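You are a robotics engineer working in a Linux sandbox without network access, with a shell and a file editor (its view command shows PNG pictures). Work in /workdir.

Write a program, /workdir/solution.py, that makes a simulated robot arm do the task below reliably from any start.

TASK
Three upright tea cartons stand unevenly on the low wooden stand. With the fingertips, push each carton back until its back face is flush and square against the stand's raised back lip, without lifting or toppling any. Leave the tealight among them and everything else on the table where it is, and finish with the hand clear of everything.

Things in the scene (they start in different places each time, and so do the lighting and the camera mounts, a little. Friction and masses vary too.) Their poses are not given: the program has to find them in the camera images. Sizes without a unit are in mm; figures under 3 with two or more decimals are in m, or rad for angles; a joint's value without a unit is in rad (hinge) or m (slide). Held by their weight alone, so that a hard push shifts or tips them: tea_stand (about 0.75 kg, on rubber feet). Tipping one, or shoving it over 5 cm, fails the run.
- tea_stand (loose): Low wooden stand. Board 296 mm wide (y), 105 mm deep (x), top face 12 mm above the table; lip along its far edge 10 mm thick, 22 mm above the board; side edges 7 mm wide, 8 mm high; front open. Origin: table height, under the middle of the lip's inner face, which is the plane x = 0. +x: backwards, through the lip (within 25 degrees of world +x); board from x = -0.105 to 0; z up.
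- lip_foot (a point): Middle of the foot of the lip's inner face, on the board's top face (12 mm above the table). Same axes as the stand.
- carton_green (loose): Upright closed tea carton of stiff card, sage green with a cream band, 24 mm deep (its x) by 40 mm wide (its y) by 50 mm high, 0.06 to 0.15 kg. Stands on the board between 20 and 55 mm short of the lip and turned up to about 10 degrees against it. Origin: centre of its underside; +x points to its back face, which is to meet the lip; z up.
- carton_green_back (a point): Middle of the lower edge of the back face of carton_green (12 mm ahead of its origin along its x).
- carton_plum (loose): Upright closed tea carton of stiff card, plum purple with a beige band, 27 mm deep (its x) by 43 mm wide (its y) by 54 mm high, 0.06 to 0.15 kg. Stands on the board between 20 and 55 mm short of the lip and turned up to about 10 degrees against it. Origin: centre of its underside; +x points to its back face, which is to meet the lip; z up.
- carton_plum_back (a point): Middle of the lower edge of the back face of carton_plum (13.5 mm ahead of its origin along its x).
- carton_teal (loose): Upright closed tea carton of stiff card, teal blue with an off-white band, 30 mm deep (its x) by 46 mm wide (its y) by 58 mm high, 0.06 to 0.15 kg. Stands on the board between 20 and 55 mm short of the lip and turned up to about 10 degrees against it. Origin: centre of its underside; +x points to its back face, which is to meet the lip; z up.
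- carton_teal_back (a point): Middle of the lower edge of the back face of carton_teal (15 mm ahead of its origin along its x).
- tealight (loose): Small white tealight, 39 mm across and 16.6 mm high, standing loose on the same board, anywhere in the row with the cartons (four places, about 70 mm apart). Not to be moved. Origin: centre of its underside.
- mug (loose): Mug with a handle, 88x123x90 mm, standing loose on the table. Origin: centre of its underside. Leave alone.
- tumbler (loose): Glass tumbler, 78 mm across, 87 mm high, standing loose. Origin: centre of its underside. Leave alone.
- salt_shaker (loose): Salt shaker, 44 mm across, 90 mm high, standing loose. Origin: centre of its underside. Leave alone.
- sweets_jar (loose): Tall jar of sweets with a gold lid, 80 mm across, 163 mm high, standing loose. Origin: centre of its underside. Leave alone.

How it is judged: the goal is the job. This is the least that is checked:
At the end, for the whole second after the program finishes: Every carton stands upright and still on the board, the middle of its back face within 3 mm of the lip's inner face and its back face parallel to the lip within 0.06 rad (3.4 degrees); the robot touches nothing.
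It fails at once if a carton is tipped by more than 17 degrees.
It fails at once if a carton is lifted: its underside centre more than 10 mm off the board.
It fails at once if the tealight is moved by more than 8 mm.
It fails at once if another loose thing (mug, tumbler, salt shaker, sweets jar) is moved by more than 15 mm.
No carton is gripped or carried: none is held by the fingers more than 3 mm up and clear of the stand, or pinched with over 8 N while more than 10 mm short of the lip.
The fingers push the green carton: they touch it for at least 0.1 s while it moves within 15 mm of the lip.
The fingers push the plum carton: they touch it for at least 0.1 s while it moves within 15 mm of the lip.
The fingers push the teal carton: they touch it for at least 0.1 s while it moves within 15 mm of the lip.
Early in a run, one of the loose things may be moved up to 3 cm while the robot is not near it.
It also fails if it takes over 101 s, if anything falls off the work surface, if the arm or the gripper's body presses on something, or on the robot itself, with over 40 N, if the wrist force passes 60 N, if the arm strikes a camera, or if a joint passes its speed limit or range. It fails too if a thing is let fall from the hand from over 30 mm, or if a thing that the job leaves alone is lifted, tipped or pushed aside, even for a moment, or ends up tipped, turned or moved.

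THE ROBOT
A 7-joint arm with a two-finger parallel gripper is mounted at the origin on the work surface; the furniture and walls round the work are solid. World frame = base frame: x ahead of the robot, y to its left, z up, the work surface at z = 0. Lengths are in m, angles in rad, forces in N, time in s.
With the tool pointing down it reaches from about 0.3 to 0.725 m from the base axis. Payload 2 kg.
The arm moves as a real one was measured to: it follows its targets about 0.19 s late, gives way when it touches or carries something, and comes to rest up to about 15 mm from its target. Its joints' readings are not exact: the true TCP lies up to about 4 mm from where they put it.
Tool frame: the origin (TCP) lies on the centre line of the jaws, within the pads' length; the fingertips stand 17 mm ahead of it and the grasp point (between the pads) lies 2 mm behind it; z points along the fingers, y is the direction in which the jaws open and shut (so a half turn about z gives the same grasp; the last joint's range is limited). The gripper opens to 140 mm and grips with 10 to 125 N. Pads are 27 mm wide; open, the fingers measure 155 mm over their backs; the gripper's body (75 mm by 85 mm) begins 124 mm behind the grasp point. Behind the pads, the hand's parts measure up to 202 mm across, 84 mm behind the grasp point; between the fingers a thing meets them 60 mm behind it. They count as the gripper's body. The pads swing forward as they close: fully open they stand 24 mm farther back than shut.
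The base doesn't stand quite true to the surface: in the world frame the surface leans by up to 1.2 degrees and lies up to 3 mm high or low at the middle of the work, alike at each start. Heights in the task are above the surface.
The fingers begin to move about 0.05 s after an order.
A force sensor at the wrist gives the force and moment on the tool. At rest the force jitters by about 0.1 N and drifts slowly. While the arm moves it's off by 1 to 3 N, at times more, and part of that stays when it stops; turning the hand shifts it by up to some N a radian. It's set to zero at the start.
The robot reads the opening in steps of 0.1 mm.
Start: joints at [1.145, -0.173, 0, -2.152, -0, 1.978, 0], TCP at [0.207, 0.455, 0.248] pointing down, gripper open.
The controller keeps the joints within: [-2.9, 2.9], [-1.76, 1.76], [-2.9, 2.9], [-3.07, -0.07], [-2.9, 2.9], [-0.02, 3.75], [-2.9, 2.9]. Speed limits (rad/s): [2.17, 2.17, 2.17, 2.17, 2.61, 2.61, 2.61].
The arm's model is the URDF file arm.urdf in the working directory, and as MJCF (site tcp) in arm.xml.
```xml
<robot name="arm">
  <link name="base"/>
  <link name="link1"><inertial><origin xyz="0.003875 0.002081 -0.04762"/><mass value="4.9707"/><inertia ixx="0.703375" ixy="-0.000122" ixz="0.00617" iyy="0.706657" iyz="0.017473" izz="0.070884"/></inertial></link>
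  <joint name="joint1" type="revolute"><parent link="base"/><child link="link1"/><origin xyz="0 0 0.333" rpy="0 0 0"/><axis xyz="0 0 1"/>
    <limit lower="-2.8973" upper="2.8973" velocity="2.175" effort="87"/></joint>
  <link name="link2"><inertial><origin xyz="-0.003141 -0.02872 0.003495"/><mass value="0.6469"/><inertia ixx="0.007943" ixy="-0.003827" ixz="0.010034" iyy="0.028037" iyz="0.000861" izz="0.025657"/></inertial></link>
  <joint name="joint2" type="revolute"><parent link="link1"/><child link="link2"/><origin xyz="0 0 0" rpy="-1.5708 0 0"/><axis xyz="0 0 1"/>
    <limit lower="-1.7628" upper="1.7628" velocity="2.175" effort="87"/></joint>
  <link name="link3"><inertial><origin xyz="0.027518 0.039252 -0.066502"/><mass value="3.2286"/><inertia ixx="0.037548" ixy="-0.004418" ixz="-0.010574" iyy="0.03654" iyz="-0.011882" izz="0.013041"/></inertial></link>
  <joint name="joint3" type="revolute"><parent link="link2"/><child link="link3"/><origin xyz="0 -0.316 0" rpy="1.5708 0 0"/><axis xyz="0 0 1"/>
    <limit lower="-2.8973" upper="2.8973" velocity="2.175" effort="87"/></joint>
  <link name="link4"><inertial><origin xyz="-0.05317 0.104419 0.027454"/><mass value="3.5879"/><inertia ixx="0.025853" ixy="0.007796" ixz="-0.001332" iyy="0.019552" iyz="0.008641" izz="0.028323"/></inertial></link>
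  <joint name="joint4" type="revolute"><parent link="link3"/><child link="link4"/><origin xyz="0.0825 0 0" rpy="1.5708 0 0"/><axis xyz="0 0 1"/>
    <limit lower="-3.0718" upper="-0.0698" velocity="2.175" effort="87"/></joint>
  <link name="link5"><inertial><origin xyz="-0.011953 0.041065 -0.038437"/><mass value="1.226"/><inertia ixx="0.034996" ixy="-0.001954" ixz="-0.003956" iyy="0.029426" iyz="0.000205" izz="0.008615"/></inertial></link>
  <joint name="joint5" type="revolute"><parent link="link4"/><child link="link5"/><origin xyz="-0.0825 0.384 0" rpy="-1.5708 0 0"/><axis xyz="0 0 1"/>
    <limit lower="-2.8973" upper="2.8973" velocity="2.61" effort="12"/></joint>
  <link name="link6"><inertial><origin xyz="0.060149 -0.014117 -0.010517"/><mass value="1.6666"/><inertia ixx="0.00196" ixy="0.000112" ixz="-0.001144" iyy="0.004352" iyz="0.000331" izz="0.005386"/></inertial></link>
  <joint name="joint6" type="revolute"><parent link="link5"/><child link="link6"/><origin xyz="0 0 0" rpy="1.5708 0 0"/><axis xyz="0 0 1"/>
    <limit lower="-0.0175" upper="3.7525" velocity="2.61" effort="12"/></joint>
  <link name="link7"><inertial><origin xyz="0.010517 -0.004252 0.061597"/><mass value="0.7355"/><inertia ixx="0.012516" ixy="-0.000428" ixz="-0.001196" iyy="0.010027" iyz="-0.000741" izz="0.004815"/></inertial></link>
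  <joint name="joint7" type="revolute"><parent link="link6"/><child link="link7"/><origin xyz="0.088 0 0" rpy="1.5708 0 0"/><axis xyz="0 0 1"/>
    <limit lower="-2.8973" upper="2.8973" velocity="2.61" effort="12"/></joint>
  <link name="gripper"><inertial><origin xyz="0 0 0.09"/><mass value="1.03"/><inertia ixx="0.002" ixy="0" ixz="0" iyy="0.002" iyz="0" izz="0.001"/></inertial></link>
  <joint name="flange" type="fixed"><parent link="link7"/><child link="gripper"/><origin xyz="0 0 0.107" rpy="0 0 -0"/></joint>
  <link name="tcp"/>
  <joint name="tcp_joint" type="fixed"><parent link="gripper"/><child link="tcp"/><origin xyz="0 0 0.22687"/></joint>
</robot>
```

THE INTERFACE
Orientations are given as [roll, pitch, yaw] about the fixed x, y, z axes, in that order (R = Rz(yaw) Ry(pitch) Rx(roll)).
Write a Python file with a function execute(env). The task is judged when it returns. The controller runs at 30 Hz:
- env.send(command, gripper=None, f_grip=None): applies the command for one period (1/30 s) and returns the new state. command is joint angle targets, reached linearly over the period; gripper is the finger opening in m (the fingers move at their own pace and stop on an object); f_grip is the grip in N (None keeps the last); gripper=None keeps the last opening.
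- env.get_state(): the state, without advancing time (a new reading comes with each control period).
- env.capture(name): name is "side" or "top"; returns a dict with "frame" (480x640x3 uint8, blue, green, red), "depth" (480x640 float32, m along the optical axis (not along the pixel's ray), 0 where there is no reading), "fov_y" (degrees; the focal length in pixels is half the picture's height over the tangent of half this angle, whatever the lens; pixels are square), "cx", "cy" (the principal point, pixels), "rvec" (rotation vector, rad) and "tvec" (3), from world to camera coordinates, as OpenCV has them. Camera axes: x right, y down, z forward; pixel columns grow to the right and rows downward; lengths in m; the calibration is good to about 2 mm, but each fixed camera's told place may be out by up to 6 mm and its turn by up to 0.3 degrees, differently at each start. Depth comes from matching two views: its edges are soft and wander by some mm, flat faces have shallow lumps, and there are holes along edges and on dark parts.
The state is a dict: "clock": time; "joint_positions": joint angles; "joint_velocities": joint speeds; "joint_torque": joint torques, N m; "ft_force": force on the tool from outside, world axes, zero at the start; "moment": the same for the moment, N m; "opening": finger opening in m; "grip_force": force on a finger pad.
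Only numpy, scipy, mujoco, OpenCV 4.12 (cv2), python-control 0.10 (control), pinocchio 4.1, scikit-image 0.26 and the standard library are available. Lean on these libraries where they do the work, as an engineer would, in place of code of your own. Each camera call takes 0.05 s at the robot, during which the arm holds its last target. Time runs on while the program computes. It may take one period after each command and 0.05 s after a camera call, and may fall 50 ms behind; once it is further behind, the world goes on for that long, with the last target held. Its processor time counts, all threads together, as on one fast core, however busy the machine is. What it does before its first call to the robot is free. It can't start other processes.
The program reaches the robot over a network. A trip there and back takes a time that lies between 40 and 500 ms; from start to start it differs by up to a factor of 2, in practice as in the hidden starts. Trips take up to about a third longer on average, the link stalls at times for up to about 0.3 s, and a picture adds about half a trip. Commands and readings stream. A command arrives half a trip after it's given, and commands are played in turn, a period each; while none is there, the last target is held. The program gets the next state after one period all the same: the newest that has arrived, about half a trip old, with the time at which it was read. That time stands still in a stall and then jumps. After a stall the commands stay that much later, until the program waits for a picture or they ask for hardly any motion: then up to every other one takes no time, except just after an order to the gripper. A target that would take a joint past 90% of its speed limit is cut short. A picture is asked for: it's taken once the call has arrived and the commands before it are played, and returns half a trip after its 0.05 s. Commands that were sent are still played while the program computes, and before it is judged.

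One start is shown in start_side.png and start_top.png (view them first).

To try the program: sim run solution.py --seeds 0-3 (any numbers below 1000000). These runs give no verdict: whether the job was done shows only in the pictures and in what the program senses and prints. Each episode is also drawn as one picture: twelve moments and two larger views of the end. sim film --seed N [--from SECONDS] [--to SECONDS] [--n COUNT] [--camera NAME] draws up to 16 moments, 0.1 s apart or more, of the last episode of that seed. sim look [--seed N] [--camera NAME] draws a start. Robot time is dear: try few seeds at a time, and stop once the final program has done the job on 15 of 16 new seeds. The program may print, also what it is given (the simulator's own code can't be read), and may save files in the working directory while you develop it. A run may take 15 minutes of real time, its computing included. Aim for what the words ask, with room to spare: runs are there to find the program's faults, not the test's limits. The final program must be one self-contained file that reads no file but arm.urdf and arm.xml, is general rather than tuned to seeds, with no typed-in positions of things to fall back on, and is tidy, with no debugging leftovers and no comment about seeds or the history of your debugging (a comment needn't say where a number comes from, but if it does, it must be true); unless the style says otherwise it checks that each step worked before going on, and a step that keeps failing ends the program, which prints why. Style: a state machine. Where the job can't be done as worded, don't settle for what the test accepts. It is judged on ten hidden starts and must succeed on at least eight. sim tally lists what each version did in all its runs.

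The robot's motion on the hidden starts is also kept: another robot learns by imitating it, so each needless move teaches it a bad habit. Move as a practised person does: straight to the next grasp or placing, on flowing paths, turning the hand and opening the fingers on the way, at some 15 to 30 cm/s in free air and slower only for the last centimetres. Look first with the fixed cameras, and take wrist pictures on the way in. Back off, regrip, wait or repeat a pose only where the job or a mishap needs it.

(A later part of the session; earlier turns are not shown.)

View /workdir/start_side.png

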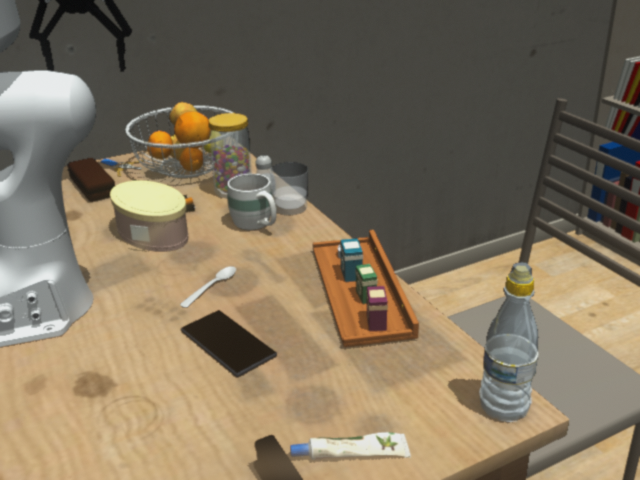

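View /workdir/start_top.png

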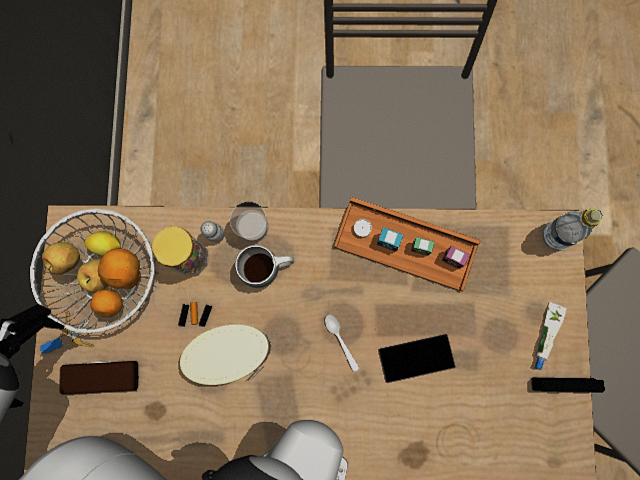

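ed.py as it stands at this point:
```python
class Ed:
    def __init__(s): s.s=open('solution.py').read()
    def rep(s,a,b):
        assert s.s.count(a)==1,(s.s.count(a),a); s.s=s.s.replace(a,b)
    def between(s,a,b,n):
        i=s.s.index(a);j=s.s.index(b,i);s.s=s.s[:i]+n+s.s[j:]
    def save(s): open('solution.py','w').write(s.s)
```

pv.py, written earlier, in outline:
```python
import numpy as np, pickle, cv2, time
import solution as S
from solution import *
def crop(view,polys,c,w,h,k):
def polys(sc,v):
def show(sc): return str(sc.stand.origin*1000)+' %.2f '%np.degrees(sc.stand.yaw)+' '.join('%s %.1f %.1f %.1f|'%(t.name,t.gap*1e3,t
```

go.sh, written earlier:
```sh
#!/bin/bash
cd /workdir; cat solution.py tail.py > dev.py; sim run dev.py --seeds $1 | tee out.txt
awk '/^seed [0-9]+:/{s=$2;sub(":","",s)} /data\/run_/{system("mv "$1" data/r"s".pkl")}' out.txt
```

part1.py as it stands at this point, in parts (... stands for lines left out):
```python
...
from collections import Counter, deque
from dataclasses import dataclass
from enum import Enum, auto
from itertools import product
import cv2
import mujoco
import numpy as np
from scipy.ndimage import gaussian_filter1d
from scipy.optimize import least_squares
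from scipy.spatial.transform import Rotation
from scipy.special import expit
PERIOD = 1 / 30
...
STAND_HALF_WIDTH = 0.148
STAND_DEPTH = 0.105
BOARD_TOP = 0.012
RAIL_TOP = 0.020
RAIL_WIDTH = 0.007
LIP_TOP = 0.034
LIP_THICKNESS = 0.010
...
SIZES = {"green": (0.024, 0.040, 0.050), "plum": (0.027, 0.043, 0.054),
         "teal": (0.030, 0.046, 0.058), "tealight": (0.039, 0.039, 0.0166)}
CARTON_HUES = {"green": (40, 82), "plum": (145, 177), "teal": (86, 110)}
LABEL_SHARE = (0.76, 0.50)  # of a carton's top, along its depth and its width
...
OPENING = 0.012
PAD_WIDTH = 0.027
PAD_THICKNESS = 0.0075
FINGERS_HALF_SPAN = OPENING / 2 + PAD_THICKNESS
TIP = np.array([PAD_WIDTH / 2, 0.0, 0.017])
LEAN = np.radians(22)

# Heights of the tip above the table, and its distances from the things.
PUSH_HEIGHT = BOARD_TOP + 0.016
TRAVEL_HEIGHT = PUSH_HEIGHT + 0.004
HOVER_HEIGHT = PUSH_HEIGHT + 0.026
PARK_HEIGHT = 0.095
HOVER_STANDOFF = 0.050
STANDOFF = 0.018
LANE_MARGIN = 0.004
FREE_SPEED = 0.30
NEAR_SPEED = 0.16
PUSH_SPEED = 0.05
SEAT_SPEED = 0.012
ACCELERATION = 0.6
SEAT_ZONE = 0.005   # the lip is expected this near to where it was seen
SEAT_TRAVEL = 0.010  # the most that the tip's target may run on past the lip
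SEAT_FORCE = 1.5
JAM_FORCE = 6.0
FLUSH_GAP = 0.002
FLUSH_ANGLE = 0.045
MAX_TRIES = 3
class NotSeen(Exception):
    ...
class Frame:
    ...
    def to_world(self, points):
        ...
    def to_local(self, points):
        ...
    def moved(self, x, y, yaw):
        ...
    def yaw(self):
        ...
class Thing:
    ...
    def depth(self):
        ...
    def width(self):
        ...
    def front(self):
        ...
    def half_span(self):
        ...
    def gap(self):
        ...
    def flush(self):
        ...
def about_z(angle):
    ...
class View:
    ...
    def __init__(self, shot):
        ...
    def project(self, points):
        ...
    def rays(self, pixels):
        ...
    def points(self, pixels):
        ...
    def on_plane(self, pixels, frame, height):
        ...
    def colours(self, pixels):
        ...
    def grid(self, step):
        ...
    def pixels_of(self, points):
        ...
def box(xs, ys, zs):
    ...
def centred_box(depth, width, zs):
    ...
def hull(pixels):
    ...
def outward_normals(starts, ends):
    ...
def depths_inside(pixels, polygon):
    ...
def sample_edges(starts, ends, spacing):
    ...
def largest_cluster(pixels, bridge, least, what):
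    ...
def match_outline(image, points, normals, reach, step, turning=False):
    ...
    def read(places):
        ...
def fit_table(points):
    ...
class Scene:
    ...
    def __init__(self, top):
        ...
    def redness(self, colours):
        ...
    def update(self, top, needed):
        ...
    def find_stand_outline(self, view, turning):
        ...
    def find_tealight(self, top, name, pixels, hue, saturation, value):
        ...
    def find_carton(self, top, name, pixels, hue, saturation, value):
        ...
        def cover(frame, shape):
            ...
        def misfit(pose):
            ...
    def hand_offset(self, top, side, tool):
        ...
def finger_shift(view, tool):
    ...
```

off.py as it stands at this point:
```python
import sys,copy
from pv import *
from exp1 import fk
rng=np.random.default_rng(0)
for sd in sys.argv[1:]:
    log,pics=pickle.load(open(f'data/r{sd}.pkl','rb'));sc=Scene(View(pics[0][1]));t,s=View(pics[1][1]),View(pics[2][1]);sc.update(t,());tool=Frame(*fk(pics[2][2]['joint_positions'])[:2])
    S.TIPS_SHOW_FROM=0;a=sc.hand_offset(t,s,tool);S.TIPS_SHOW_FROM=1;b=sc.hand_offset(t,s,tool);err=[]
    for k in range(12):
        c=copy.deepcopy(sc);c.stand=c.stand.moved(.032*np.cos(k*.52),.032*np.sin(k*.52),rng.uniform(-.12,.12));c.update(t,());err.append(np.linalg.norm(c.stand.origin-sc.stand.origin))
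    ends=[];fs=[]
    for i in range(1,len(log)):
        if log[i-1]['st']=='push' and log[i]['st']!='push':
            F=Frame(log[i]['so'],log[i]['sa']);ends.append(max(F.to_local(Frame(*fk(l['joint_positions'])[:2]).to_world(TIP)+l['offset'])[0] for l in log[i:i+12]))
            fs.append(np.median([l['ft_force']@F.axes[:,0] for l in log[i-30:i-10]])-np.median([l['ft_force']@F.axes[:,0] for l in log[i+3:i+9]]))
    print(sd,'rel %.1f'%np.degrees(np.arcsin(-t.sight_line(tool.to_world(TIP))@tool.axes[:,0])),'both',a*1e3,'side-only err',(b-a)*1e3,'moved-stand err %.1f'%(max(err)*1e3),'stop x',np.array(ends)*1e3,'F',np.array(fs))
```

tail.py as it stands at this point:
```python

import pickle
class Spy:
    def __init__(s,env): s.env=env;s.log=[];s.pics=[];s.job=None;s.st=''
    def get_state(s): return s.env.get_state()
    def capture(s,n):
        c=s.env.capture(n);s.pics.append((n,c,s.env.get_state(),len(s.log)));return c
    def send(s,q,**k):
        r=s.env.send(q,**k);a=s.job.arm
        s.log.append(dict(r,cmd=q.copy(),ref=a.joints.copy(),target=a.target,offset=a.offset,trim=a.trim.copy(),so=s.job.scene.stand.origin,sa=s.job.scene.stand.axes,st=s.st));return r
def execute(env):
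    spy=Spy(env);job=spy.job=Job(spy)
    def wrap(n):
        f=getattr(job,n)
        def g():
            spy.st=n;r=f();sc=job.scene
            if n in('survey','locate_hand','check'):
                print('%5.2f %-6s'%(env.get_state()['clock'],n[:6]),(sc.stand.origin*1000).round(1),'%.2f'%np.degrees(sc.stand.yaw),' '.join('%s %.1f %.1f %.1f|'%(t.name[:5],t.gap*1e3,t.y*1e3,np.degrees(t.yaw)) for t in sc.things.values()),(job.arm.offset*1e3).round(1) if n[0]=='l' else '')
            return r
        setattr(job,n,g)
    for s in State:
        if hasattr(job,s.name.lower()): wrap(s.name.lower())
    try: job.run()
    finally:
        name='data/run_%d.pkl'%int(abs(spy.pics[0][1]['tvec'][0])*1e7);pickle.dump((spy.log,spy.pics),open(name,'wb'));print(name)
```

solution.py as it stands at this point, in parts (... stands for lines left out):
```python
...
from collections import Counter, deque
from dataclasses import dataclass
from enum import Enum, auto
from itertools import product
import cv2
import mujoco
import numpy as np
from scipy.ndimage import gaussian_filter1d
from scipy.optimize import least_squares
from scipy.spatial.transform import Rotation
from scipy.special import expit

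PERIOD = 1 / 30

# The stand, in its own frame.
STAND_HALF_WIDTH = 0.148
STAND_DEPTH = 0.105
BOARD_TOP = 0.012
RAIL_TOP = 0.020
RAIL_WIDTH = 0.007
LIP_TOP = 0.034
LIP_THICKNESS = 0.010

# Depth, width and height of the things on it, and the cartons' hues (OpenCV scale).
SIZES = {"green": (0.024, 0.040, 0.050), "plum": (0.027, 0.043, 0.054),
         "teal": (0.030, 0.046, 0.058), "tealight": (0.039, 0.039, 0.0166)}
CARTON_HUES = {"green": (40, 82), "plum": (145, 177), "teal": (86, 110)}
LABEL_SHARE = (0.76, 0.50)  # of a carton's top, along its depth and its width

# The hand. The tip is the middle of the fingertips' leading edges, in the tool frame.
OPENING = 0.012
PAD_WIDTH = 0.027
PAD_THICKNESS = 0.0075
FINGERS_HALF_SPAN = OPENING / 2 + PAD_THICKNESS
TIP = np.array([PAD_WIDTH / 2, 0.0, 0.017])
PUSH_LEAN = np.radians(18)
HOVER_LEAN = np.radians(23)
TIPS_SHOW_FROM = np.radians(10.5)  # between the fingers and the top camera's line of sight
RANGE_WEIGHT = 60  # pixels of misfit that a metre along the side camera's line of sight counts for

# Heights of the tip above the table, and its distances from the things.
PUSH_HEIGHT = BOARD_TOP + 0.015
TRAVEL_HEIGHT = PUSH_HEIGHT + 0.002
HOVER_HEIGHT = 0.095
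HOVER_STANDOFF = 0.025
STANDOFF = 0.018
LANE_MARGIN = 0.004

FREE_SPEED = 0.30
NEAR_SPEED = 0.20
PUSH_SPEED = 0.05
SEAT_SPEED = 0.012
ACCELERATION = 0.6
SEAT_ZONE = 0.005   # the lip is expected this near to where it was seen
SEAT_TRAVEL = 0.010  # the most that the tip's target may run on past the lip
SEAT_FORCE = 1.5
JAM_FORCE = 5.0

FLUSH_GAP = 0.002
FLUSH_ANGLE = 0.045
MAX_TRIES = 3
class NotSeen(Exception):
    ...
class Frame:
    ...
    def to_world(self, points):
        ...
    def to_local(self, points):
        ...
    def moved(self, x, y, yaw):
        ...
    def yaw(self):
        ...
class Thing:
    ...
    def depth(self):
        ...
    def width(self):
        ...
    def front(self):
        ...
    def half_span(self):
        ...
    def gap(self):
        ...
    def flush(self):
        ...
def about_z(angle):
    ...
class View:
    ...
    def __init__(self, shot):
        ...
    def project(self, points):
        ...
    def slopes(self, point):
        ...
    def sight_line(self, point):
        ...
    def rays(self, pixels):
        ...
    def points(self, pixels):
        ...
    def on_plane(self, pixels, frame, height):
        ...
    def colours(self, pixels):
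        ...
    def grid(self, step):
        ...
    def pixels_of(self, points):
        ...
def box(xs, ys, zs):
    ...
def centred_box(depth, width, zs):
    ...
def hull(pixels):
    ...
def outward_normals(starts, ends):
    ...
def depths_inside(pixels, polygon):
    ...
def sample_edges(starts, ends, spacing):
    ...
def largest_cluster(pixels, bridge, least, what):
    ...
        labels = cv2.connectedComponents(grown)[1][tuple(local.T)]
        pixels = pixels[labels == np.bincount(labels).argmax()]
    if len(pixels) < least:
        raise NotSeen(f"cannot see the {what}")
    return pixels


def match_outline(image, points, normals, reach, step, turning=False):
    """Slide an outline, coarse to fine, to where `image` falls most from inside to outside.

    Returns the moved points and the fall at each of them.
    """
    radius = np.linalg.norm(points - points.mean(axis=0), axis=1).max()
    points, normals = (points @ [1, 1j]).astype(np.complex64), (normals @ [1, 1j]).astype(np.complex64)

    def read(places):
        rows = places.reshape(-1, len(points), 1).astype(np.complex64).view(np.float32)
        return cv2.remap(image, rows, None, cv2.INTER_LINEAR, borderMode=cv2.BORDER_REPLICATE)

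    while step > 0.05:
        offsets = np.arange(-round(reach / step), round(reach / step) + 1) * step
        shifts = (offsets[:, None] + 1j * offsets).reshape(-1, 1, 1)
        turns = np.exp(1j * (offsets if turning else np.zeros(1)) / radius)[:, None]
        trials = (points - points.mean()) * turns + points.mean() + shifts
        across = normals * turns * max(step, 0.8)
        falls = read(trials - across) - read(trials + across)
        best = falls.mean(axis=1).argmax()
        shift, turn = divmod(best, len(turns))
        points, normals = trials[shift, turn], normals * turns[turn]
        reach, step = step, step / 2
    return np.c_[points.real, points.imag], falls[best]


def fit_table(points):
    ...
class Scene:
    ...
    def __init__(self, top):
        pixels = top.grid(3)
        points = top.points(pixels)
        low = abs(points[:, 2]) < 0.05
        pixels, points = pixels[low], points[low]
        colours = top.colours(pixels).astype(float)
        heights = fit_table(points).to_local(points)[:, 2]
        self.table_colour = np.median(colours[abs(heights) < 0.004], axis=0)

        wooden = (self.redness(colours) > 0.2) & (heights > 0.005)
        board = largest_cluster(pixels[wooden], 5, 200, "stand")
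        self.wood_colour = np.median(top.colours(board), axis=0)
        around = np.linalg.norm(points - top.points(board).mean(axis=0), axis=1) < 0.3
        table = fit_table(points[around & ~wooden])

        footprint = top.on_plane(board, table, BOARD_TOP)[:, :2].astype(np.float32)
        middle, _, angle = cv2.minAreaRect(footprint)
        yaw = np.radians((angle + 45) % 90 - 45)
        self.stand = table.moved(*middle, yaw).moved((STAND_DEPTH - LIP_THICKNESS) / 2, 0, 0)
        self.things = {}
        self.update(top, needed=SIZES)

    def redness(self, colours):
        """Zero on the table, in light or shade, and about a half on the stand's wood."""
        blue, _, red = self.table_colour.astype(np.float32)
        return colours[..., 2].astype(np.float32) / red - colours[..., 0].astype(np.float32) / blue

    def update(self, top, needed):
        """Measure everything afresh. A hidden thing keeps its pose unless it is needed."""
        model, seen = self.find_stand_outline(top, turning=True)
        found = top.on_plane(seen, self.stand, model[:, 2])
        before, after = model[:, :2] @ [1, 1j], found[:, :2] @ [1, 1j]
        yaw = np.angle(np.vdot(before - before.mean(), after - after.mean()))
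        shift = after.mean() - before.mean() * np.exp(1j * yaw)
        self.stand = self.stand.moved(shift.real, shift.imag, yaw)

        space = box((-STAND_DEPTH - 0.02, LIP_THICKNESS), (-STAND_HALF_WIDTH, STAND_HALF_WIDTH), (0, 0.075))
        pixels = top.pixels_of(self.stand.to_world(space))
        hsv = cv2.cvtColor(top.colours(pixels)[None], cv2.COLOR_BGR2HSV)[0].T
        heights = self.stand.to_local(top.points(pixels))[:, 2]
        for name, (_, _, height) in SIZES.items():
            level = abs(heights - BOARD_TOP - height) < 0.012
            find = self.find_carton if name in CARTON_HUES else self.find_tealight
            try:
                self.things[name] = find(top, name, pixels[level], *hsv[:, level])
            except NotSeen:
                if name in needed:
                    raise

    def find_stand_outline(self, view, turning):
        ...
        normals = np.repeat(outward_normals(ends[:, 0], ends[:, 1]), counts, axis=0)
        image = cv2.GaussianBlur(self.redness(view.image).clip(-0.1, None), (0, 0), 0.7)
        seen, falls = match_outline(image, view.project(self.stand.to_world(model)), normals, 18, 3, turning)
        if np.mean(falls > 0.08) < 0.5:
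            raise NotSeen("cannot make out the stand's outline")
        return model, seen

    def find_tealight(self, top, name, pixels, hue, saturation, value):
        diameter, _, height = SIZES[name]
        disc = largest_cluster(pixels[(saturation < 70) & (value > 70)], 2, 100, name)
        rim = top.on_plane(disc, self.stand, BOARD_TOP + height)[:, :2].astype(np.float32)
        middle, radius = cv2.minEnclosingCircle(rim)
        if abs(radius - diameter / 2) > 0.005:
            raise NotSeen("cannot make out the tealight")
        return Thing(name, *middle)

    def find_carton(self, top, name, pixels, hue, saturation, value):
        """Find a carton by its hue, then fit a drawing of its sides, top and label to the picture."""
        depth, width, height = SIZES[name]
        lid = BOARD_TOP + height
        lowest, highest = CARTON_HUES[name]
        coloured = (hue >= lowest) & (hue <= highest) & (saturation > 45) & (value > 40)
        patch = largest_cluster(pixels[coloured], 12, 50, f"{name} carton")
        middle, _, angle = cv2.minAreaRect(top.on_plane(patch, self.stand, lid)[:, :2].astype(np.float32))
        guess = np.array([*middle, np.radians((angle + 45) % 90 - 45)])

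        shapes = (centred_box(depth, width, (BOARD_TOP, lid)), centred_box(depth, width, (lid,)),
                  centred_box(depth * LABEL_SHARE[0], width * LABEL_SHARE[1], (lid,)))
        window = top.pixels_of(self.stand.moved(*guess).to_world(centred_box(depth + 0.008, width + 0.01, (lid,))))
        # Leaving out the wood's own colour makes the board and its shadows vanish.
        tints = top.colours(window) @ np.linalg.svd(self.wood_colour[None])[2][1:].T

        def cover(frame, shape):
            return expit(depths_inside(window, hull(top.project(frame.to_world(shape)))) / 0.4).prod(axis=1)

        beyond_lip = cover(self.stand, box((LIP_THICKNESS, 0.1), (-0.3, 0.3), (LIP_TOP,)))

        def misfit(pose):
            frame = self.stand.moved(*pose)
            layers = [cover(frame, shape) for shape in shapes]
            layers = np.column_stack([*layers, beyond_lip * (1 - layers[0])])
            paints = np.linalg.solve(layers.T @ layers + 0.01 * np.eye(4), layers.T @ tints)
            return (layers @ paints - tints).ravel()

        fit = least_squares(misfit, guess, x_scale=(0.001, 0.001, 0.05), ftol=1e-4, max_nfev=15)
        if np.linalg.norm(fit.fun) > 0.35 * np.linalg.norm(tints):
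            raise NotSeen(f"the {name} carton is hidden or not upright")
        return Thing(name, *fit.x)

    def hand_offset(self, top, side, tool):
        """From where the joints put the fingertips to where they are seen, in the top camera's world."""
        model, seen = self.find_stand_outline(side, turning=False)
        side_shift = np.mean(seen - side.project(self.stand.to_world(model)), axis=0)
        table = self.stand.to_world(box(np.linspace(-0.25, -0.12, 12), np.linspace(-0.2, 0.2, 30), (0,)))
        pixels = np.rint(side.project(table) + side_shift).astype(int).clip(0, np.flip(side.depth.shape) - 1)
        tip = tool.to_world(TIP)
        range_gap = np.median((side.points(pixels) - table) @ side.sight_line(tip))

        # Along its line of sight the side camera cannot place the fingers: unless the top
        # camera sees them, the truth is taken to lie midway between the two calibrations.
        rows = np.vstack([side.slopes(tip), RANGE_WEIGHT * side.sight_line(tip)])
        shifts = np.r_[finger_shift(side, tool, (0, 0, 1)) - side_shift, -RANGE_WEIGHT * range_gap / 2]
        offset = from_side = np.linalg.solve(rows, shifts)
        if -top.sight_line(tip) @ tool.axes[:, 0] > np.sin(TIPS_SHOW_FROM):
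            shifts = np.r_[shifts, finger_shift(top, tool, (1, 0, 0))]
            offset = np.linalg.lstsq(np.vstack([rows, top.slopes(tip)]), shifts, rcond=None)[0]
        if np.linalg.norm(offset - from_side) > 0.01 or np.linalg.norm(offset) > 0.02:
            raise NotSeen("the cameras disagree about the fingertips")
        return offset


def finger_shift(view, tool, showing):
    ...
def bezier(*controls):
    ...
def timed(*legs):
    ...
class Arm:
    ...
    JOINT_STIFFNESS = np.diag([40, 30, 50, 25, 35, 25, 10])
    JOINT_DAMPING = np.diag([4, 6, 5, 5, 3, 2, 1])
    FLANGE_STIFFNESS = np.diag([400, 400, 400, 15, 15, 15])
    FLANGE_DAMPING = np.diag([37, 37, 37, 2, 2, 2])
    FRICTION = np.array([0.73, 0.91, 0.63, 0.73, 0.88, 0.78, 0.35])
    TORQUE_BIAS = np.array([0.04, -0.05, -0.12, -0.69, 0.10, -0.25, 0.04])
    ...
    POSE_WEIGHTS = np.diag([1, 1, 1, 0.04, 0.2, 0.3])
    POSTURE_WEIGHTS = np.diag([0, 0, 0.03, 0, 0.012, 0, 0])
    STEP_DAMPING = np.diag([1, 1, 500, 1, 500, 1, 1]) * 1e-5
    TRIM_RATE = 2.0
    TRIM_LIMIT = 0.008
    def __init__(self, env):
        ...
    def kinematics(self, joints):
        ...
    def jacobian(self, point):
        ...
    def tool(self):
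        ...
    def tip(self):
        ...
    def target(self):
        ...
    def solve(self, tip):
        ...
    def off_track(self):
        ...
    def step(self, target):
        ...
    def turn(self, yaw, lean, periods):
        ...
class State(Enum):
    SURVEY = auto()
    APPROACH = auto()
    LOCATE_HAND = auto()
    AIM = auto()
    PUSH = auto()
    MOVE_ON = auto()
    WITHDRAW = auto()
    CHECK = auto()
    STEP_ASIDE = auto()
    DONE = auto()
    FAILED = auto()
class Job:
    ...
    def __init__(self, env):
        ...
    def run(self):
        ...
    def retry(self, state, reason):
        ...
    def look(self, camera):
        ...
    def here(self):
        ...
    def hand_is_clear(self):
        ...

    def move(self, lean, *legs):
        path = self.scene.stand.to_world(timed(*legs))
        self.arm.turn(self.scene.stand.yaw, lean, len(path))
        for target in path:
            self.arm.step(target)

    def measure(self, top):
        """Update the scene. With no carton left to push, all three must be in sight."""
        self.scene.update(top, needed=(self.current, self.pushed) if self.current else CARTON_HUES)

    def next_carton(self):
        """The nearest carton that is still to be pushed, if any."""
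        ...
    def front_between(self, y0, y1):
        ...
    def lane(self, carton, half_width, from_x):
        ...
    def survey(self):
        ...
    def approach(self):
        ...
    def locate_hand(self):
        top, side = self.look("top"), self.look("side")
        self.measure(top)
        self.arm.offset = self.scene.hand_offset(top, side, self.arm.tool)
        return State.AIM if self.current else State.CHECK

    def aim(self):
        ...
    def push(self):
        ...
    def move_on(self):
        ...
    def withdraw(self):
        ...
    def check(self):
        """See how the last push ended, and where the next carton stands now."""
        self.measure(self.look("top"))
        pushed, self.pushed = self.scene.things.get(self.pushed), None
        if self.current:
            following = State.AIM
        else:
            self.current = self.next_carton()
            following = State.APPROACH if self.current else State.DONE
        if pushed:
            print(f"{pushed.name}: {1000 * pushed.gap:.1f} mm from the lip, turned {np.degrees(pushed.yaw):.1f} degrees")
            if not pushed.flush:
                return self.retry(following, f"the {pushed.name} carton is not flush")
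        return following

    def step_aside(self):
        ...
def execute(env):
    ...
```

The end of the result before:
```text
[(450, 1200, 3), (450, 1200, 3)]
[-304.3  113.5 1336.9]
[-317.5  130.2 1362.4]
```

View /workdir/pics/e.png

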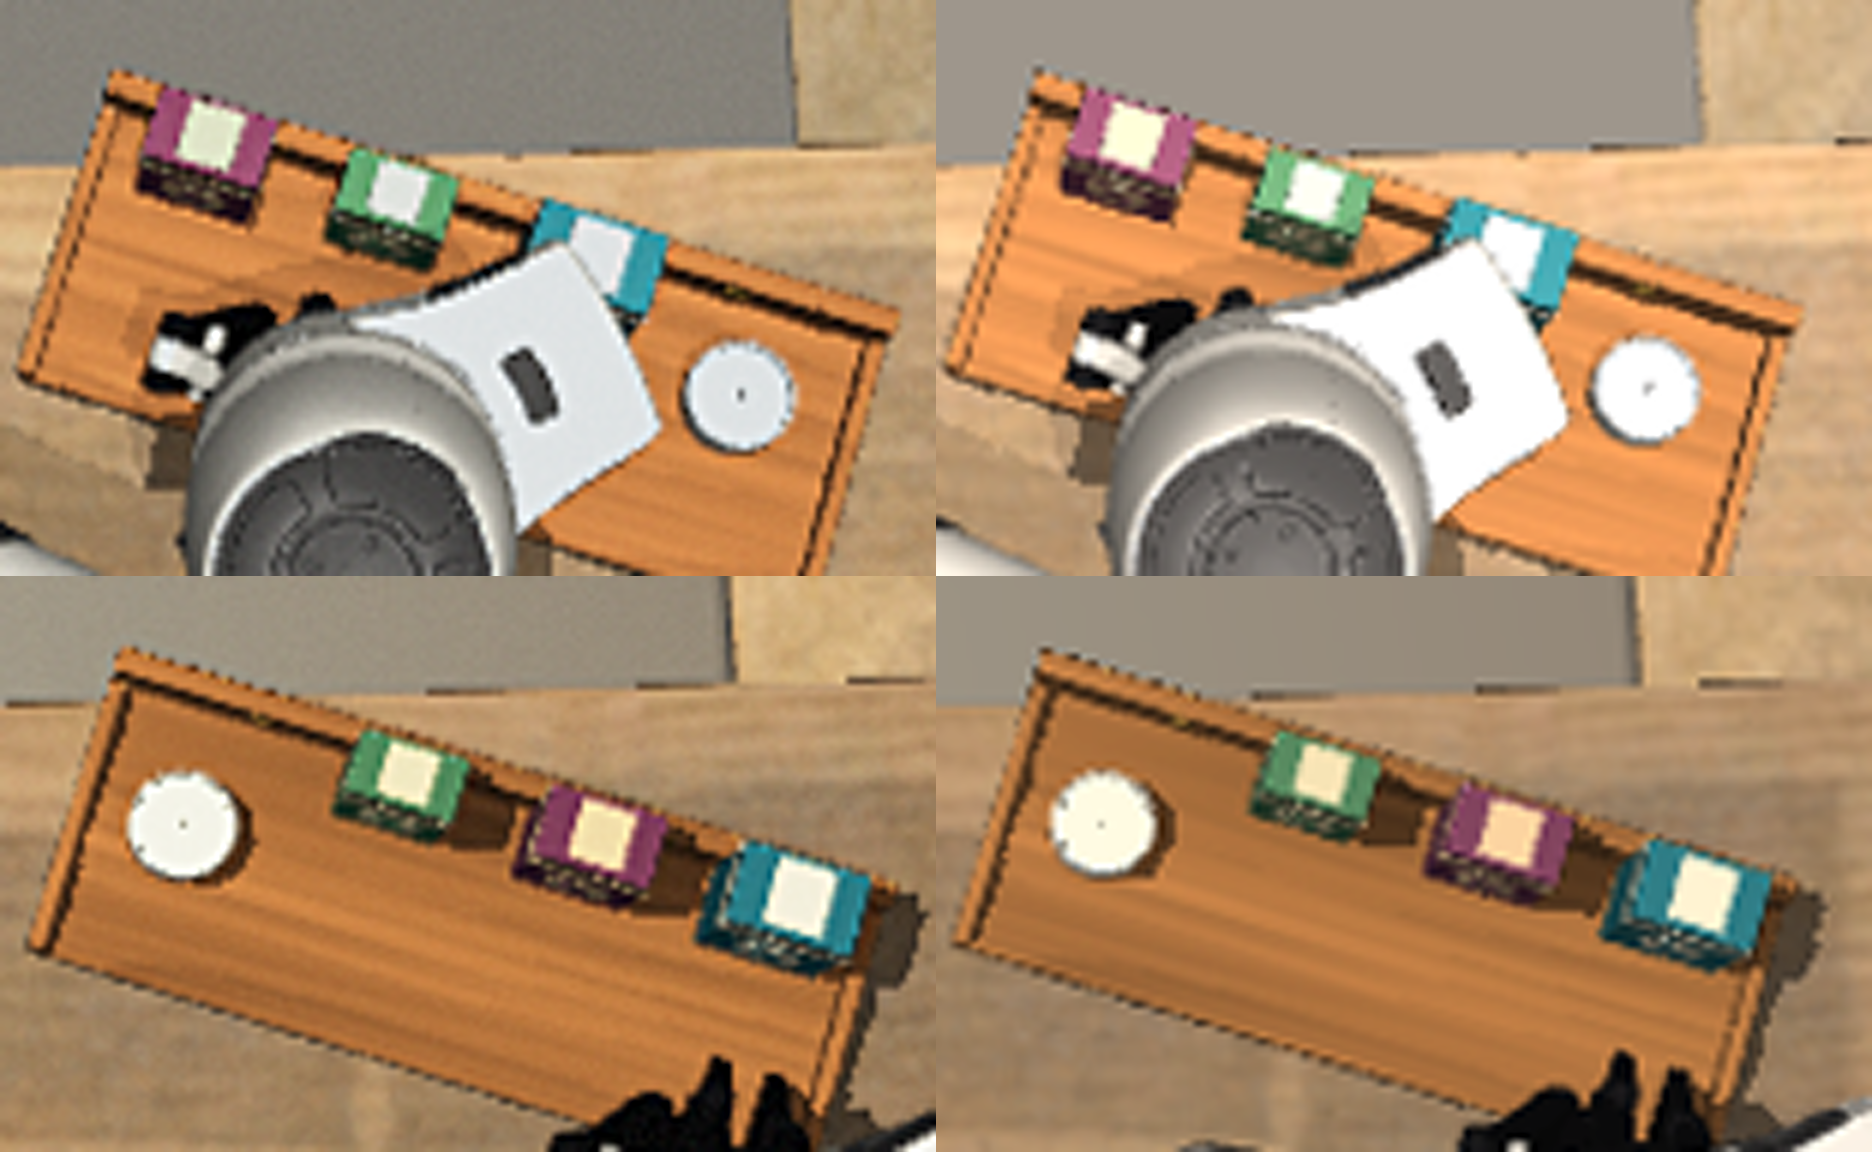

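```bash
cd /workdir; python - <<'E'
from ed import Ed
e=Ed()
e.rep("LIP_THICKNESS = 0.010\n","LIP_THICKNESS = 0.010\nBOARD_MIDDLE = np.array([(LIP_THICKNESS - STAND_DEPTH) / 2, 0, BOARD_TOP])\n")
e.rep(".moved((STAND_DEPTH - LIP_THICKNESS) / 2, 0, 0)",".moved(-BOARD_MIDDLE[0], 0, 0)")
e.rep("PUSH_HEIGHT = BOARD_TOP + 0.015","PUSH_HEIGHT = BOARD_TOP + 0.016")
e.between("    def update(self, top","    def find_tealight",'''    def update(self, top, needed, side=None):
        """Measure everything afresh. A hidden thing keeps its pose unless it is needed.

        A side picture adds the stand's tilt: it rocks if a foot is over the table's edge.
        """
        self.stand = self.fit_stand(top, free=[0, 1, 5])
        if side:
            axes = self.fit_stand(side, free=[0, 2, 3, 4]).axes
            self.stand = Frame(self.stand.to_world(BOARD_MIDDLE) - axes @ BOARD_MIDDLE, axes)
            self.stand = self.fit_stand(top, free=[0, 1, 5])

        space = box((-STAND_DEPTH - 0.02, LIP_THICKNESS), (-STAND_HALF_WIDTH, STAND_HALF_WIDTH), (0, 0.075))
        pixels = top.pixels_of(self.stand.to_world(space))
        hsv = cv2.cvtColor(top.colours(pixels)[None], cv2.COLOR_BGR2HSV)[0].T
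        for name in SIZES:
            find = self.find_carton if name in CARTON_HUES else self.find_tealight
            try:
                self.things[name] = find(top, name, pixels, *hsv)
            except NotSeen:
                if name in needed:
                    raise

    def heights(self, view, pixels):
        return self.stand.to_local(view.points(pixels))[:, 2]

    def find_stand_edges(self, view, turning):
        """Uncovered points on the outer edges of the stand's top faces, their pixels, and the edges' normals."""
        w, front, back = STAND_HALF_WIDTH, -STAND_DEPTH, LIP_THICKNESS
        edges = np.array([[(back, w, LIP_TOP), (back, -w, LIP_TOP)],
                          [(0, -w, RAIL_TOP), (front, -w, RAIL_TOP)],
                          [(front, -w, BOARD_TOP), (front, w, BOARD_TOP)],
                          [(front, w, RAIL_TOP), (0, w, RAIL_TOP)]])
        counts = (64, 32, 48, 32)
        model = np.vstack([np.linspace(*edge, count + 2)[1:-1] for edge, count in zip(edges, counts)])
        ends = view.project(self.stand.to_world(edges))
        normals = np.repeat(outward_normals(ends[:, 0], ends[:, 1]), counts, axis=0)
        image = cv2.GaussianBlur(self.redness(view.image).clip(-0.1, None), (0, 0), 0.7)
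        pixels, _ = match_outline(image, view.project(self.stand.to_world(model)), normals, 18, 3, turning)

        across = np.arange(-20, 21) / 4
        profiles = read(image, pixels[:, None] + across[:, None] * normals[:, None])
        falls = (profiles[:, 6:-10] - profiles[:, 10:-6]).clip(1e-6)
        outwards = np.sum(falls ** 3 * across[8:-8], axis=1) / np.sum(falls ** 3, axis=1)
        pixels = pixels + outwards[:, None] * normals
        bare = (falls.max(axis=1) > 0.04) & (read(image, (pixels - 2.5 * normals)[None])[0] > 0.1)
        if bare.mean() < 0.35:
            raise NotSeen("cannot make out the stand's outline")
        return model[bare], pixels[bare], normals[bare]

    def fit_stand(self, view, free):
        """The stand's frame that fits a picture best. `free` picks from x, y, z and the turns about them."""
        model, pixels, normals = self.find_stand_edges(view, turning=5 in free)

        def frame(values):
            change = values @ np.eye(6)[free]
            axes = self.stand.axes @ cv2.Rodrigues(change[3:])[0]
            return Frame(self.stand.to_world(BOARD_MIDDLE + change[:3]) - axes @ BOARD_MIDDLE, axes)

        def misfit(values):
            return np.sum((view.project(frame(values).to_world(model)) - pixels) * normals, axis=1)

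        return frame(least_squares(misfit, np.zeros(len(free)), loss="soft_l1", f_scale=0.3, ftol=1e-4).x)

''')
e.rep("        disc = largest_cluster(pixels[(saturation < 70)","        level = abs(self.heights(top, pixels) - BOARD_TOP - height) < 0.015\n        disc = largest_cluster(pixels[level & (saturation < 70)")
e.rep("(saturation > 45) & (value > 40)\n        patch = largest_cluster(pixels[coloured], 12, 50,","(saturation > 60) & (value > 40)\n        bright = value > 0.5 * value.max(where=coloured, initial=0)\n        patch = largest_cluster(pixels[coloured & bright], 16, 50,")
e.rep("        # Leaving out the wood","""        if np.mean(self.heights(top, window) > 2 * lid, where=top.depth[window[:, 1], window[:, 0]] > 0) > 0.2:
            raise NotSeen(f"the {name} carton is hidden")
        # Leaving out the wood""")
e.rep("carton is hidden or not upright","carton does not look upright")
e.between("    def read(places)","    while step","""    def at(places):
        return read(image, places.reshape(-1, len(points), 1).astype(np.complex64).view(np.float32))

""")
e.rep("read(trials - across) - read(trials + across)","at(trials - across) - at(trials + across)")
e.rep("def match_outline(",'''def read(image, pixels):
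    """The image's values at rows of fractional pixels."""
    return cv2.remap(image, np.asarray(pixels, np.float32), None, cv2.INTER_LINEAR, borderMode=cv2.BORDER_REPLICATE)


def match_outline(''')
e.between("        model, seen = self.find_stand_outline(side","        table = self.stand",'''        seen = self.fit_stand(side, free=[0, 2])
        side_shift = side.project(seen.origin) - side.project(self.stand.origin)
''')
e.rep("    def measure(self, top):","    def measure(self, top, side=None):")
e.rep("self.scene.update(top, needed=(self.current, self.pushed) if self.current else CARTON_HUES)","self.scene.update(top, (self.current, self.pushed) if self.current else CARTON_HUES, side)")
e.rep("        self.measure(top)\n","        self.measure(top, side)\n")
e.rep('''        self.measure(self.look("top"))
''','''        top = self.look("top")
        self.measure(top)
        if not all(self.scene.things[name].flush for name in CARTON_HUES.keys() - self.untouched):
            self.measure(top, self.look("side"))  # the stand may have rocked instead
''')
e.save()
E
cat > rp.py <<'E'
import sys
from pv import *
for sd in sys.argv[1:]:
    log,pics=pickle.load(open(f'data/r{sd}.pkl','rb'));sc=Scene(View(pics[0][1]));print('seed',sd)
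    for i,p in enumerate(pics):
        if p[0]=='top' and i:
            side=View(pics[i+1][1]) if i+1<len(pics) and pics[i+1][0]=='side' else None
            t=time.process_time();sc.update(View(p[1]),(),side);t=time.process_time()-t
            print('%.2f'%t,len(sc.find_stand_edges(View(p[1]),True)[0]),len(sc.find_stand_edges(side,False)[0]) if side else '   ',np.degrees(sc.stand.axes[:2,2]),show(sc))
E
export OPENBLAS_NUM_THREADS=1; python rp.py 0 1 2 3 4 5; python off.py 0 1 2 3 4 5
```

```text
seed 0
0.06 152 164 [ 1.5 -0.1] [ 514.  -279.     4.7] -20.53 green 27.8 -38.6 3.7| plum 26.1 -104.5 -8.5| teal 33.1 38.5 -5.8| tealight 21.9 107.6 0.0|
0.03 121     [ 1.5 -0.1] [ 513.8 -279.6    4.7] -20.58 green 27.7 -37.9 3.8| plum 26.1 -104.5 -8.5| teal 0.1 39.5 -0.3| tealight 21.9 107.9 0.0|
0.04 132     [ 1.5 -0.1] [ 514.1 -279.4    4.7] -20.53 green 0.3 -42.1 -0.2| plum 26.2 -104.1 -8.6| teal 0.2 39.3 -0.3| tealight 22.1 107.7 0.0|
0.04 130     [ 1.5 -0.1] [ 514.3 -279.2    4.7] -20.42 green 0.2 -42.3 -0.5| plum 0.3 -105.4 -0.3| teal 0.2 39.1 -0.5| tealight 22.0 107.8 0.0|
seed 1
0.07 160 163 [-0.4 -0.2] [ 506.3 -197.9   -3.1] -5.34 green 40.7 104.5 -1.5| plum 38.6 -32.7 0.9| teal 31.5 31.5 -1.1| tealight 39.2 -105.3 0.0|
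0.05 145     [-0.4 -0.2] [ 506.3 -198.    -3.1] -5.40 green -0.9 104.3 -0.0| plum 38.6 -32.7 0.9| teal 31.6 31.5 -1.0| tealight 39.1 -105.3 0.0|
0.04 137     [-0.4 -0.2] [ 506.4 -198.1   -3.1] -5.46 green -0.7 104.3 0.1| plum 38.6 -32.7 1.0| teal -0.9 28.6 0.1| tealight 37.4 -105.6 0.0|
0.04 126     [-0.4 -0.2] [ 506.4 -198.1   -3.1] -5.44 green -0.7 104.3 -0.0| plum -1.1 -36.4 -0.2| teal -0.8 28.7 0.0| tealight 38.0 -105.3 0.0|
seed 2
0.06 157 162 [0.7 0.1] [ 509.5 -275.4    1.1] -19.20 green 42.7 36.2 -7.7| plum 36.9 -34.1 -5.9| teal 21.8 -103.5 2.4| tealight 26.9 106.4 0.0|
0.04 137     [0.7 0.1] [ 509.4 -275.4    1.1] -19.24 green -0.2 35.8 -0.3| plum 36.9 -34.0 -5.8| teal 21.6 -103.5 2.4| tealight 27.0 106.0 0.0|
0.03 128     [0.7 0.1] [ 509.5 -275.5    1.1] -19.22 green -0.1 35.8 -0.3| plum -0.4 -35.9 -0.2| teal 21.8 -103.5 2.4| tealight 27.1 106.0 0.0|
0.04 131     [0.7 0.1] [ 509.7 -275.4    1.1] -19.07 green -0.1 35.7 -0.5| plum -0.1 -36.0 -0.4| teal 0.2 -107.7 -0.0| tealight 27.0 106.0 0.0|
seed 3
0.07 164 163 [1.1 0.4] [ 501.9 -288.9   -0.3] -11.26 green 38.9 -34.6 -5.9| plum 46.0 104.3 0.4| teal 39.9 -104.3 8.5| tealight 23.8 32.1 0.0|
0.04 141     [1.1 0.4] [ 501.8 -289.    -0.3] -11.36 green 38.9 -34.5 -5.8| plum -0.0 102.3 0.1| teal 39.7 -104.5 9.7| tealight 23.8 32.1 0.0|
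0.05 149     [1.1 0.4] [ 502.  -288.9   -0.3] -11.31 green 0.0 -36.8 0.3| plum -0.0 102.2 0.1| teal 39.9 -104.4 8.6| tealight 23.9 32.1 0.0|
0.04 116     [1.1 0.4] [ 502.  -289.    -0.3] -11.24 green 0.1 -36.8 0.2| plum -0.0 102.2 0.0| teal 0.4 -109.2 -0.1| tealight 23.9 32.2 0.0|
seed 4
0.06 158 164 [ 3.9 -0.2] [ 511.9 -252.    -8.6] -19.51 green 26.6 35.7 -5.6| plum 31.7 104.2 -0.6| teal 35.0 -32.0 -2.4| tealight 16.9 -101.3 0.0|
0.04 140     [ 3.9 -0.2] [ 512.  -252.2   -8.6] -19.59 green 26.6 35.8 -5.4| plum -0.8 106.0 0.1| teal 35.0 -32.0 -2.4| tealight 16.8 -101.4 0.0|
0.07 142 152 [ 4.  -0.1] [ 512.  -252.4   -8.7] -19.67 green 26.7 35.8 -5.5| plum -0.6 106.1 0.1| teal 35.0 -32.0 -2.3| tealight 16.7 -101.2 0.0|
0.03 136     [ 4.  -0.1] [ 512.  -252.2   -8.7] -19.61 green 26.5 35.8 -5.3| plum -0.8 105.9 0.1| teal 35.0 -32.0 -2.3| tealight 16.7 -101.4 0.0|
0.04 128     [ 4.  -0.1] [ 512.  -252.4   -8.7] -19.69 green -0.6 37.5 -0.2| plum -0.6 106.1 0.1| teal 34.9 -32.0 -2.1| tealight 16.1 -101.1 0.0|
0.04 128     [ 4.  -0.1] [ 512.1 -252.3   -8.7] -19.63 green -0.6 37.4 -0.1| plum -0.7 106.0 0.1| teal 34.9 -32.0 -2.1| tealight 17.2 -101.5 0.0|
0.04 113     [ 4.  -0.1] [ 512.1 -252.    -8.7] -19.56 green -0.6 37.4 -0.1| plum -0.8 105.8 0.1| teal -0.4 -34.4 -0.5| tealight 17.0 -101.5 0.0|
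0.07 109 121 [ 3.9 -0.1] [ 512.  -252.5   -8.6] -19.68 green -0.6 37.6 -0.3| plum -0.7 106.2 0.2| teal -0.6 -33.9 -0.5| tealight 17.0 -101.5 0.0|
0.05 104     [ 3.9 -0.1] [ 512.2 -252.    -8.6] -19.59 green -0.6 37.6 -0.3| plum -0.7 106.2 0.2| teal -0.5 -34.5 -0.5| tealight 16.7 -101.6 0.0|
0.06 107 122 [ 3.9 -0.1] [ 512.  -252.5   -8.6] -19.68 green -0.6 37.6 -0.3| plum -0.6 106.2 0.2| teal -0.6 -33.9 -0.4| tealight 16.7 -101.6 0.0|
0.04 107     [ 3.9 -0.1] [ 512.2 -252.    -8.6] -19.59 green -0.6 37.6 -0.3| plum -0.6 106.2 0.2| teal -0.4 -34.4 -0.5| tealight 17.0 -101.5 0.0|
seed 5
0.08 167 172 [0.1 0.1] [ 502.7 -274.6   -2.6] -12.72 green 38.9 -31.5 7.6| plum 45.5 37.7 7.4| teal 27.0 -103.3 -4.6| tealight 29.5 102.8 0.0|
0.05 138     [0.1 0.1] [ 502.6 -274.8   -2.6] -12.82 green 38.8 -31.4 7.7| plum -0.7 34.0 -0.2| teal 26.7 -103.2 -4.3| tealight 29.6 102.9 0.0|
0.05 132     [0.1 0.1] [ 502.8 -274.8   -2.6] -12.76 green -0.5 -35.4 -0.3| plum -0.5 34.1 -0.2| teal 27.0 -103.1 -4.5| tealight 29.7 103.0 0.0|
0.04 134     [0.1 0.1] [ 503.2 -274.6   -2.6] -12.54 green -0.0 -35.7 -0.5| plum -0.3 33.8 -0.5| teal 0.1 -106.1 -0.7| tealight 29.6 102.8 0.0|
0 rel 12.2 both [1.8 0.1 6.5] side-only err [ 0.9  0.8 -0.6] moved-stand err 0.1 stop x [-28.3 -21.8 -24.6] F [2.2 2.6 2.4]
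1 rel 11.0 both [-4.6  7.3 -0.9] side-only err [-1.9 -3.6  2.2] moved-stand err 0.1 stop x [-23.2 -29.  -26.1] F [3.7 3.7 3.3]
2 rel 12.4 both [3.3 0.6 2.7] side-only err [-0.7 -1.5  1. ] moved-stand err 0.0 stop x [-23.4 -26.2 -29.2] F [2.7 2.9 2.9]
3 rel 13.0 both [ 0.6 -5.4  0.2] side-only err [ 0.5 -0.  -0. ] moved-stand err 0.0 stop x [-25.7 -22.2 -28.3] F [3.3 3.1 3.6]
4 rel 12.6 both [-7.   0.6 -4.6] side-only err [ 0.2  0.5 -0.3] moved-stand err 0.1 stop x [-25.2 -22.1 -28.1 -22.2] F [3.3 2.6 2.7 3.6]
5 rel 12.4 both [-3.3  0.2 -0.1] side-only err [ 1.3  3.1 -2. ] moved-stand err 0.1 stop x [-26.7 -23.  -28.8] F [3.  3.  2.9]
```

```bash
cd /workdir; python - <<'E'
from ed import Ed
e=Ed()
e.rep("""            self.stand = Frame(self.stand.to_world(BOARD_MIDDLE) - axes @ BOARD_MIDDLE, axes)
            self.stand = self.fit_stand(top, free=[0, 1, 5])
""","""            if np.linalg.norm(axes[:, 2] - self.stand.axes[:, 2]) > LEAST_TILT:
                self.stand = Frame(self.stand.to_world(BOARD_MIDDLE) - axes @ BOARD_MIDDLE, axes)
                self.stand = self.fit_stand(top, free=[0, 1, 5])
""")
e.s=e.s.replace("free=[0, 1, 5]","free=[X, Y, YAW]").replace("free=[0, 2, 3, 4]","free=[X, Z, ROLL, PITCH]").replace("free=[0, 2]","free=[X, Z]")
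e.rep("turning=5 in free","turning=YAW in free")
e.rep("best. `free` picks from x, y, z and the turns about them.","best when only the `free` coordinates change.")
e.rep("PERIOD = 1 / 30\n","PERIOD = 1 / 30\nX, Y, Z, ROLL, PITCH, YAW = range(6)\n")
e.rep("\n# Depth, width and","LEAST_TILT = np.radians(1.5)  # anything less cannot be told from noise\n\n# Depth, width and")
e.rep("SEAT_SPEED = 0.012","SEAT_SPEED = 0.010")
e.rep("SEAT_ZONE = 0.005   #","SEAT_ZONE = 0.004  #")
e.rep("SEAT_TRAVEL = 0.010","SEAT_TRAVEL = 0.008")
e.save()
E
sed -i 's/^import pickle/import pickle\nnp.set_printoptions(suppress=True)/' tail.py
./go.sh 4,6,7,8,9,10 | grep -v "check  \[\|data/run\|drawn" | cut -c1-190;  python off.py 4 6 7 8 9 10
```

```text
seed 4: ran (16.35 s, 0.15 s of it while the program computed)
  peaks (forces smoothed over 0.04 s; joint_speed as a share of its limit): {'wrist_N': 4.97, 'joint_speed': 0.39}
  printed:
     0.20 survey [ 513.1 -252.3   -6.2] -19.30 green 24.6 36.5 -5.6| plum 29.4 105.0 -0.7| teal 32.5 -31.2 -2.3| teali 16.6 -101.2 0.0| 
     3.97 locate [ 511.9 -252.    -8.6] -19.48 green 26.5 35.7 -5.6| plum 31.6 104.2 -0.6| teal 35.0 -32.0 -2.4| teali 17.0 -101.3 0.0| [-7.2  0.4 -3.8]
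    plum: -0.8 mm from the lip, turned 0.2 degrees
    green: -0.5 mm from the lip, turned 0.0 degrees
    teal: -0.5 mm from the lip, turned -0.3 degrees
    Done: all three cartons are flush against the lip.
seed 6: ran (17.52 s, 0.16 s of it while the program computed)
  peaks (forces smoothed over 0.04 s; joint_speed as a share of its limit): {'wrist_N': 4.66, 'joint_speed': 0.4}
  printed:
     0.17 survey [ 510.6 -272.9    7.5] -14.44 green 32.2 32.0 -3.4| plum 46.9 -107.1 5.8| teal 46.7 -31.0 5.0| teali 17.2 105.2 0.0| 
     4.28 locate [ 510.4 -272.9    7.5] -14.47 green 31.9 31.9 -3.4| plum 46.6 -107.1 5.8| teal 46.6 -31.2 4.1| teali 17.1 105.2 0.0| [-0.9 -1.8  8.4]
    green: -0.0 mm from the lip, turned 0.2 degrees
    teal: 0.3 mm from the lip, turned -0.3 degrees
    plum: 0.5 mm from the lip, turned -0.6 degrees
    Done: all three cartons are flush against the lip.
seed 7: ran (16.57 s, 0.16 s of it while the program computed)
  peaks (forces smoothed over 0.04 s; joint_speed as a share of its limit): {'wrist_N': 4.55, 'joint_speed': 0.4}
  printed:
     0.22 survey [ 514.2 -210.1    1.4] -16.85 green 42.1 107.6 5.5| plum 41.6 -35.6 -3.8| teal 21.2 -102.5 0.7| teali 22.2 34.8 0.0| 
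     3.83 locate [ 514.1 -210.     1.4] -16.79 green 41.8 107.6 5.4| plum 41.5 -35.6 -3.8| teal 21.2 -102.5 0.7| teali 22.0 34.7 0.0| [ 0.9 -0.   3.6]
    green: 0.2 mm from the lip, turned 0.3 degrees
    plum: -0.2 mm from the lip, turned 0.0 degrees
    teal: 0.5 mm from the lip, turned -0.1 degrees
    Done: all three cartons are flush against the lip.
seed 8: ran (10.91 s, 0.15 s of it while the program computed)
  peaks (forces smoothed over 0.04 s; joint_speed as a share of its limit): {'wrist_N': 4.27, 'joint_speed': 0.44}
  printed:
    Trying again: the green carton does not look upright.
    Trying again: the green carton does not look upright.
     0.58 survey [ 505.  -203.3   -0.2] -8.09 green 45.1 -37.2 -2.7| plum 25.8 103.8 -4.3| teal 40.5 -104.4 -1.1| teali 40.3 34.7 0.0| 
     4.17 locate [ 504.9 -203.2   -0.2] -8.03 green 45.1 -37.6 -2.1| plum 25.6 103.8 -4.3| teal 40.4 -104.4 -1.2| teali 40.3 34.7 0.0| [-1.4 -2.1  2.4]
    Giving up after 3 tries: the green carton does not look upright.
seed 9: ran (17.05 s, 0.17 s of it while the program computed)
  peaks (forces smoothed over 0.04 s; joint_speed as a share of its limit): {'wrist_N': 4.47, 'joint_speed': 0.41}
  printed:
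     0.19 survey [ 523.9 -276.5   -2.9] -8.32 green 41.9 -103.6 7.2| plum 47.8 34.3 -7.5| teal 47.0 -32.5 4.7| teali 24.3 108.5 0.0| 
     4.07 locate [ 523.9 -276.5   -2.9] -8.34 green 41.8 -103.6 7.3| plum 47.8 34.3 -7.5| teal 46.9 -32.5 4.7| teali 24.2 108.5 0.0| [ 5.1  1.  -1. ]
    plum: -0.2 mm from the lip, turned 0.0 degrees
    teal: 0.1 mm from the lip, turned -0.4 degrees
    green: 1.7 mm from the lip, turned -0.6 degrees
    Done: all three cartons are flush against the lip.
seed 10: ran (23.16 s, 0.62 s of it while the program computed)
  peaks (forces smoothed over 0.04 s; joint_speed as a share of its limit): {'wrist_N': 19.53, 'joint_speed': 0.38}
  printed:
     0.22 survey [ 519.6 -284.8   -5.1] -18.01 green 32.4 -32.0 5.5| plum 32.1 103.5 -2.3| teal 40.5 -102.3 7.6| teali 31.2 39.8 0.0| 
     4.04 locate [ 518.8 -284.5   -6.7] -17.97 green 33.7 -32.0 5.7| plum 33.5 103.5 -2.2| teal 42.2 -102.2 7.5| teali 30.5 40.0 0.0| [-2.8  2.   4.7]
    The push on the plum carton met unexpected resistance.
    plum: 5.4 mm from the lip, turned 0.6 degrees
    Trying again: the plum carton is not flush.
    The push on the green carton met unexpected resistance.
    green: 33.3 mm from the lip, turned 6.2 degrees
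    Trying again: the green carton is not flush.
    The push on the teal carton met unexpected resistance.
    teal: 43.5 mm from the lip, turned 7.3 degrees
    Trying again: the teal carton is not flush.
    The push on the green carton met unexpected resistance.
    green: 20.7 mm from the lip, turned -0.0 degrees
    Trying again: the green carton is not flush.
    The push on the teal carton met unexpected resistance.
    teal: 43.6 mm from the lip, turned 7.1 degrees
    Trying again: the teal carton is not flush.
    The push on the green carton met unexpected resistance.
    green: 19.0 mm from the lip, turned -0.1 degrees
    Giving up after 3 tries: the green carton is not flush.
6 run
4 rel 12.6 both [-6.9  0.4 -4.5] side-only err [ 0.4  0.8 -0.5] moved-stand err 0.0 stop x [-26.3 -23.1 -28.7] F [3.3 2.3 2.8]
6 rel 12.7 both [-0.9 -1.8  8.4] side-only err [ 2.5  4.  -2.8] moved-stand err 0.1 stop x [-22.9 -29.  -26.4] F [2.6 2.7 2.7]
7 rel 12.5 both [ 0.9 -0.   3.6] side-only err [-0.2 -1.   0.5] moved-stand err 0.1 stop x [-23.2 -26.2 -29. ] F [2.6 2.2 2.8]
Traceback (most recent call last):
  File "/workdir/off.py", line 6, in <module>
    log,pics=pickle.load(open(f'data/r{sd}.pkl','rb'));sc=Scene(View(pics[0][1]));t,s=View(pics[1][1]),View(pics[2][1]);sc.update(t,());tool=Frame(*fk(pics[2][2]['joint_positions'])[:2])
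                                                          ~~~~~^^^^^^^^^^^^^^^^^^
  File "/workdir/solution.py", line 304, in __init__
    self.update(top, needed=SIZES)
    ~~~~~~~~~~~^^^^^^^^^^^^^^^^^^^
  File "/workdir/solution.py", line 329, in update
    self.things[name] = find(top, name, pixels, *hsv)
                        ~~~~^^^^^^^^^^^^^^^^^^^^^^^^^
  File "/workdir/solution.py", line 418, in find_carton
    raise NotSeen(f"the {name} carton does not look upright")
solution.NotSeen: the green carton does not look upright
```

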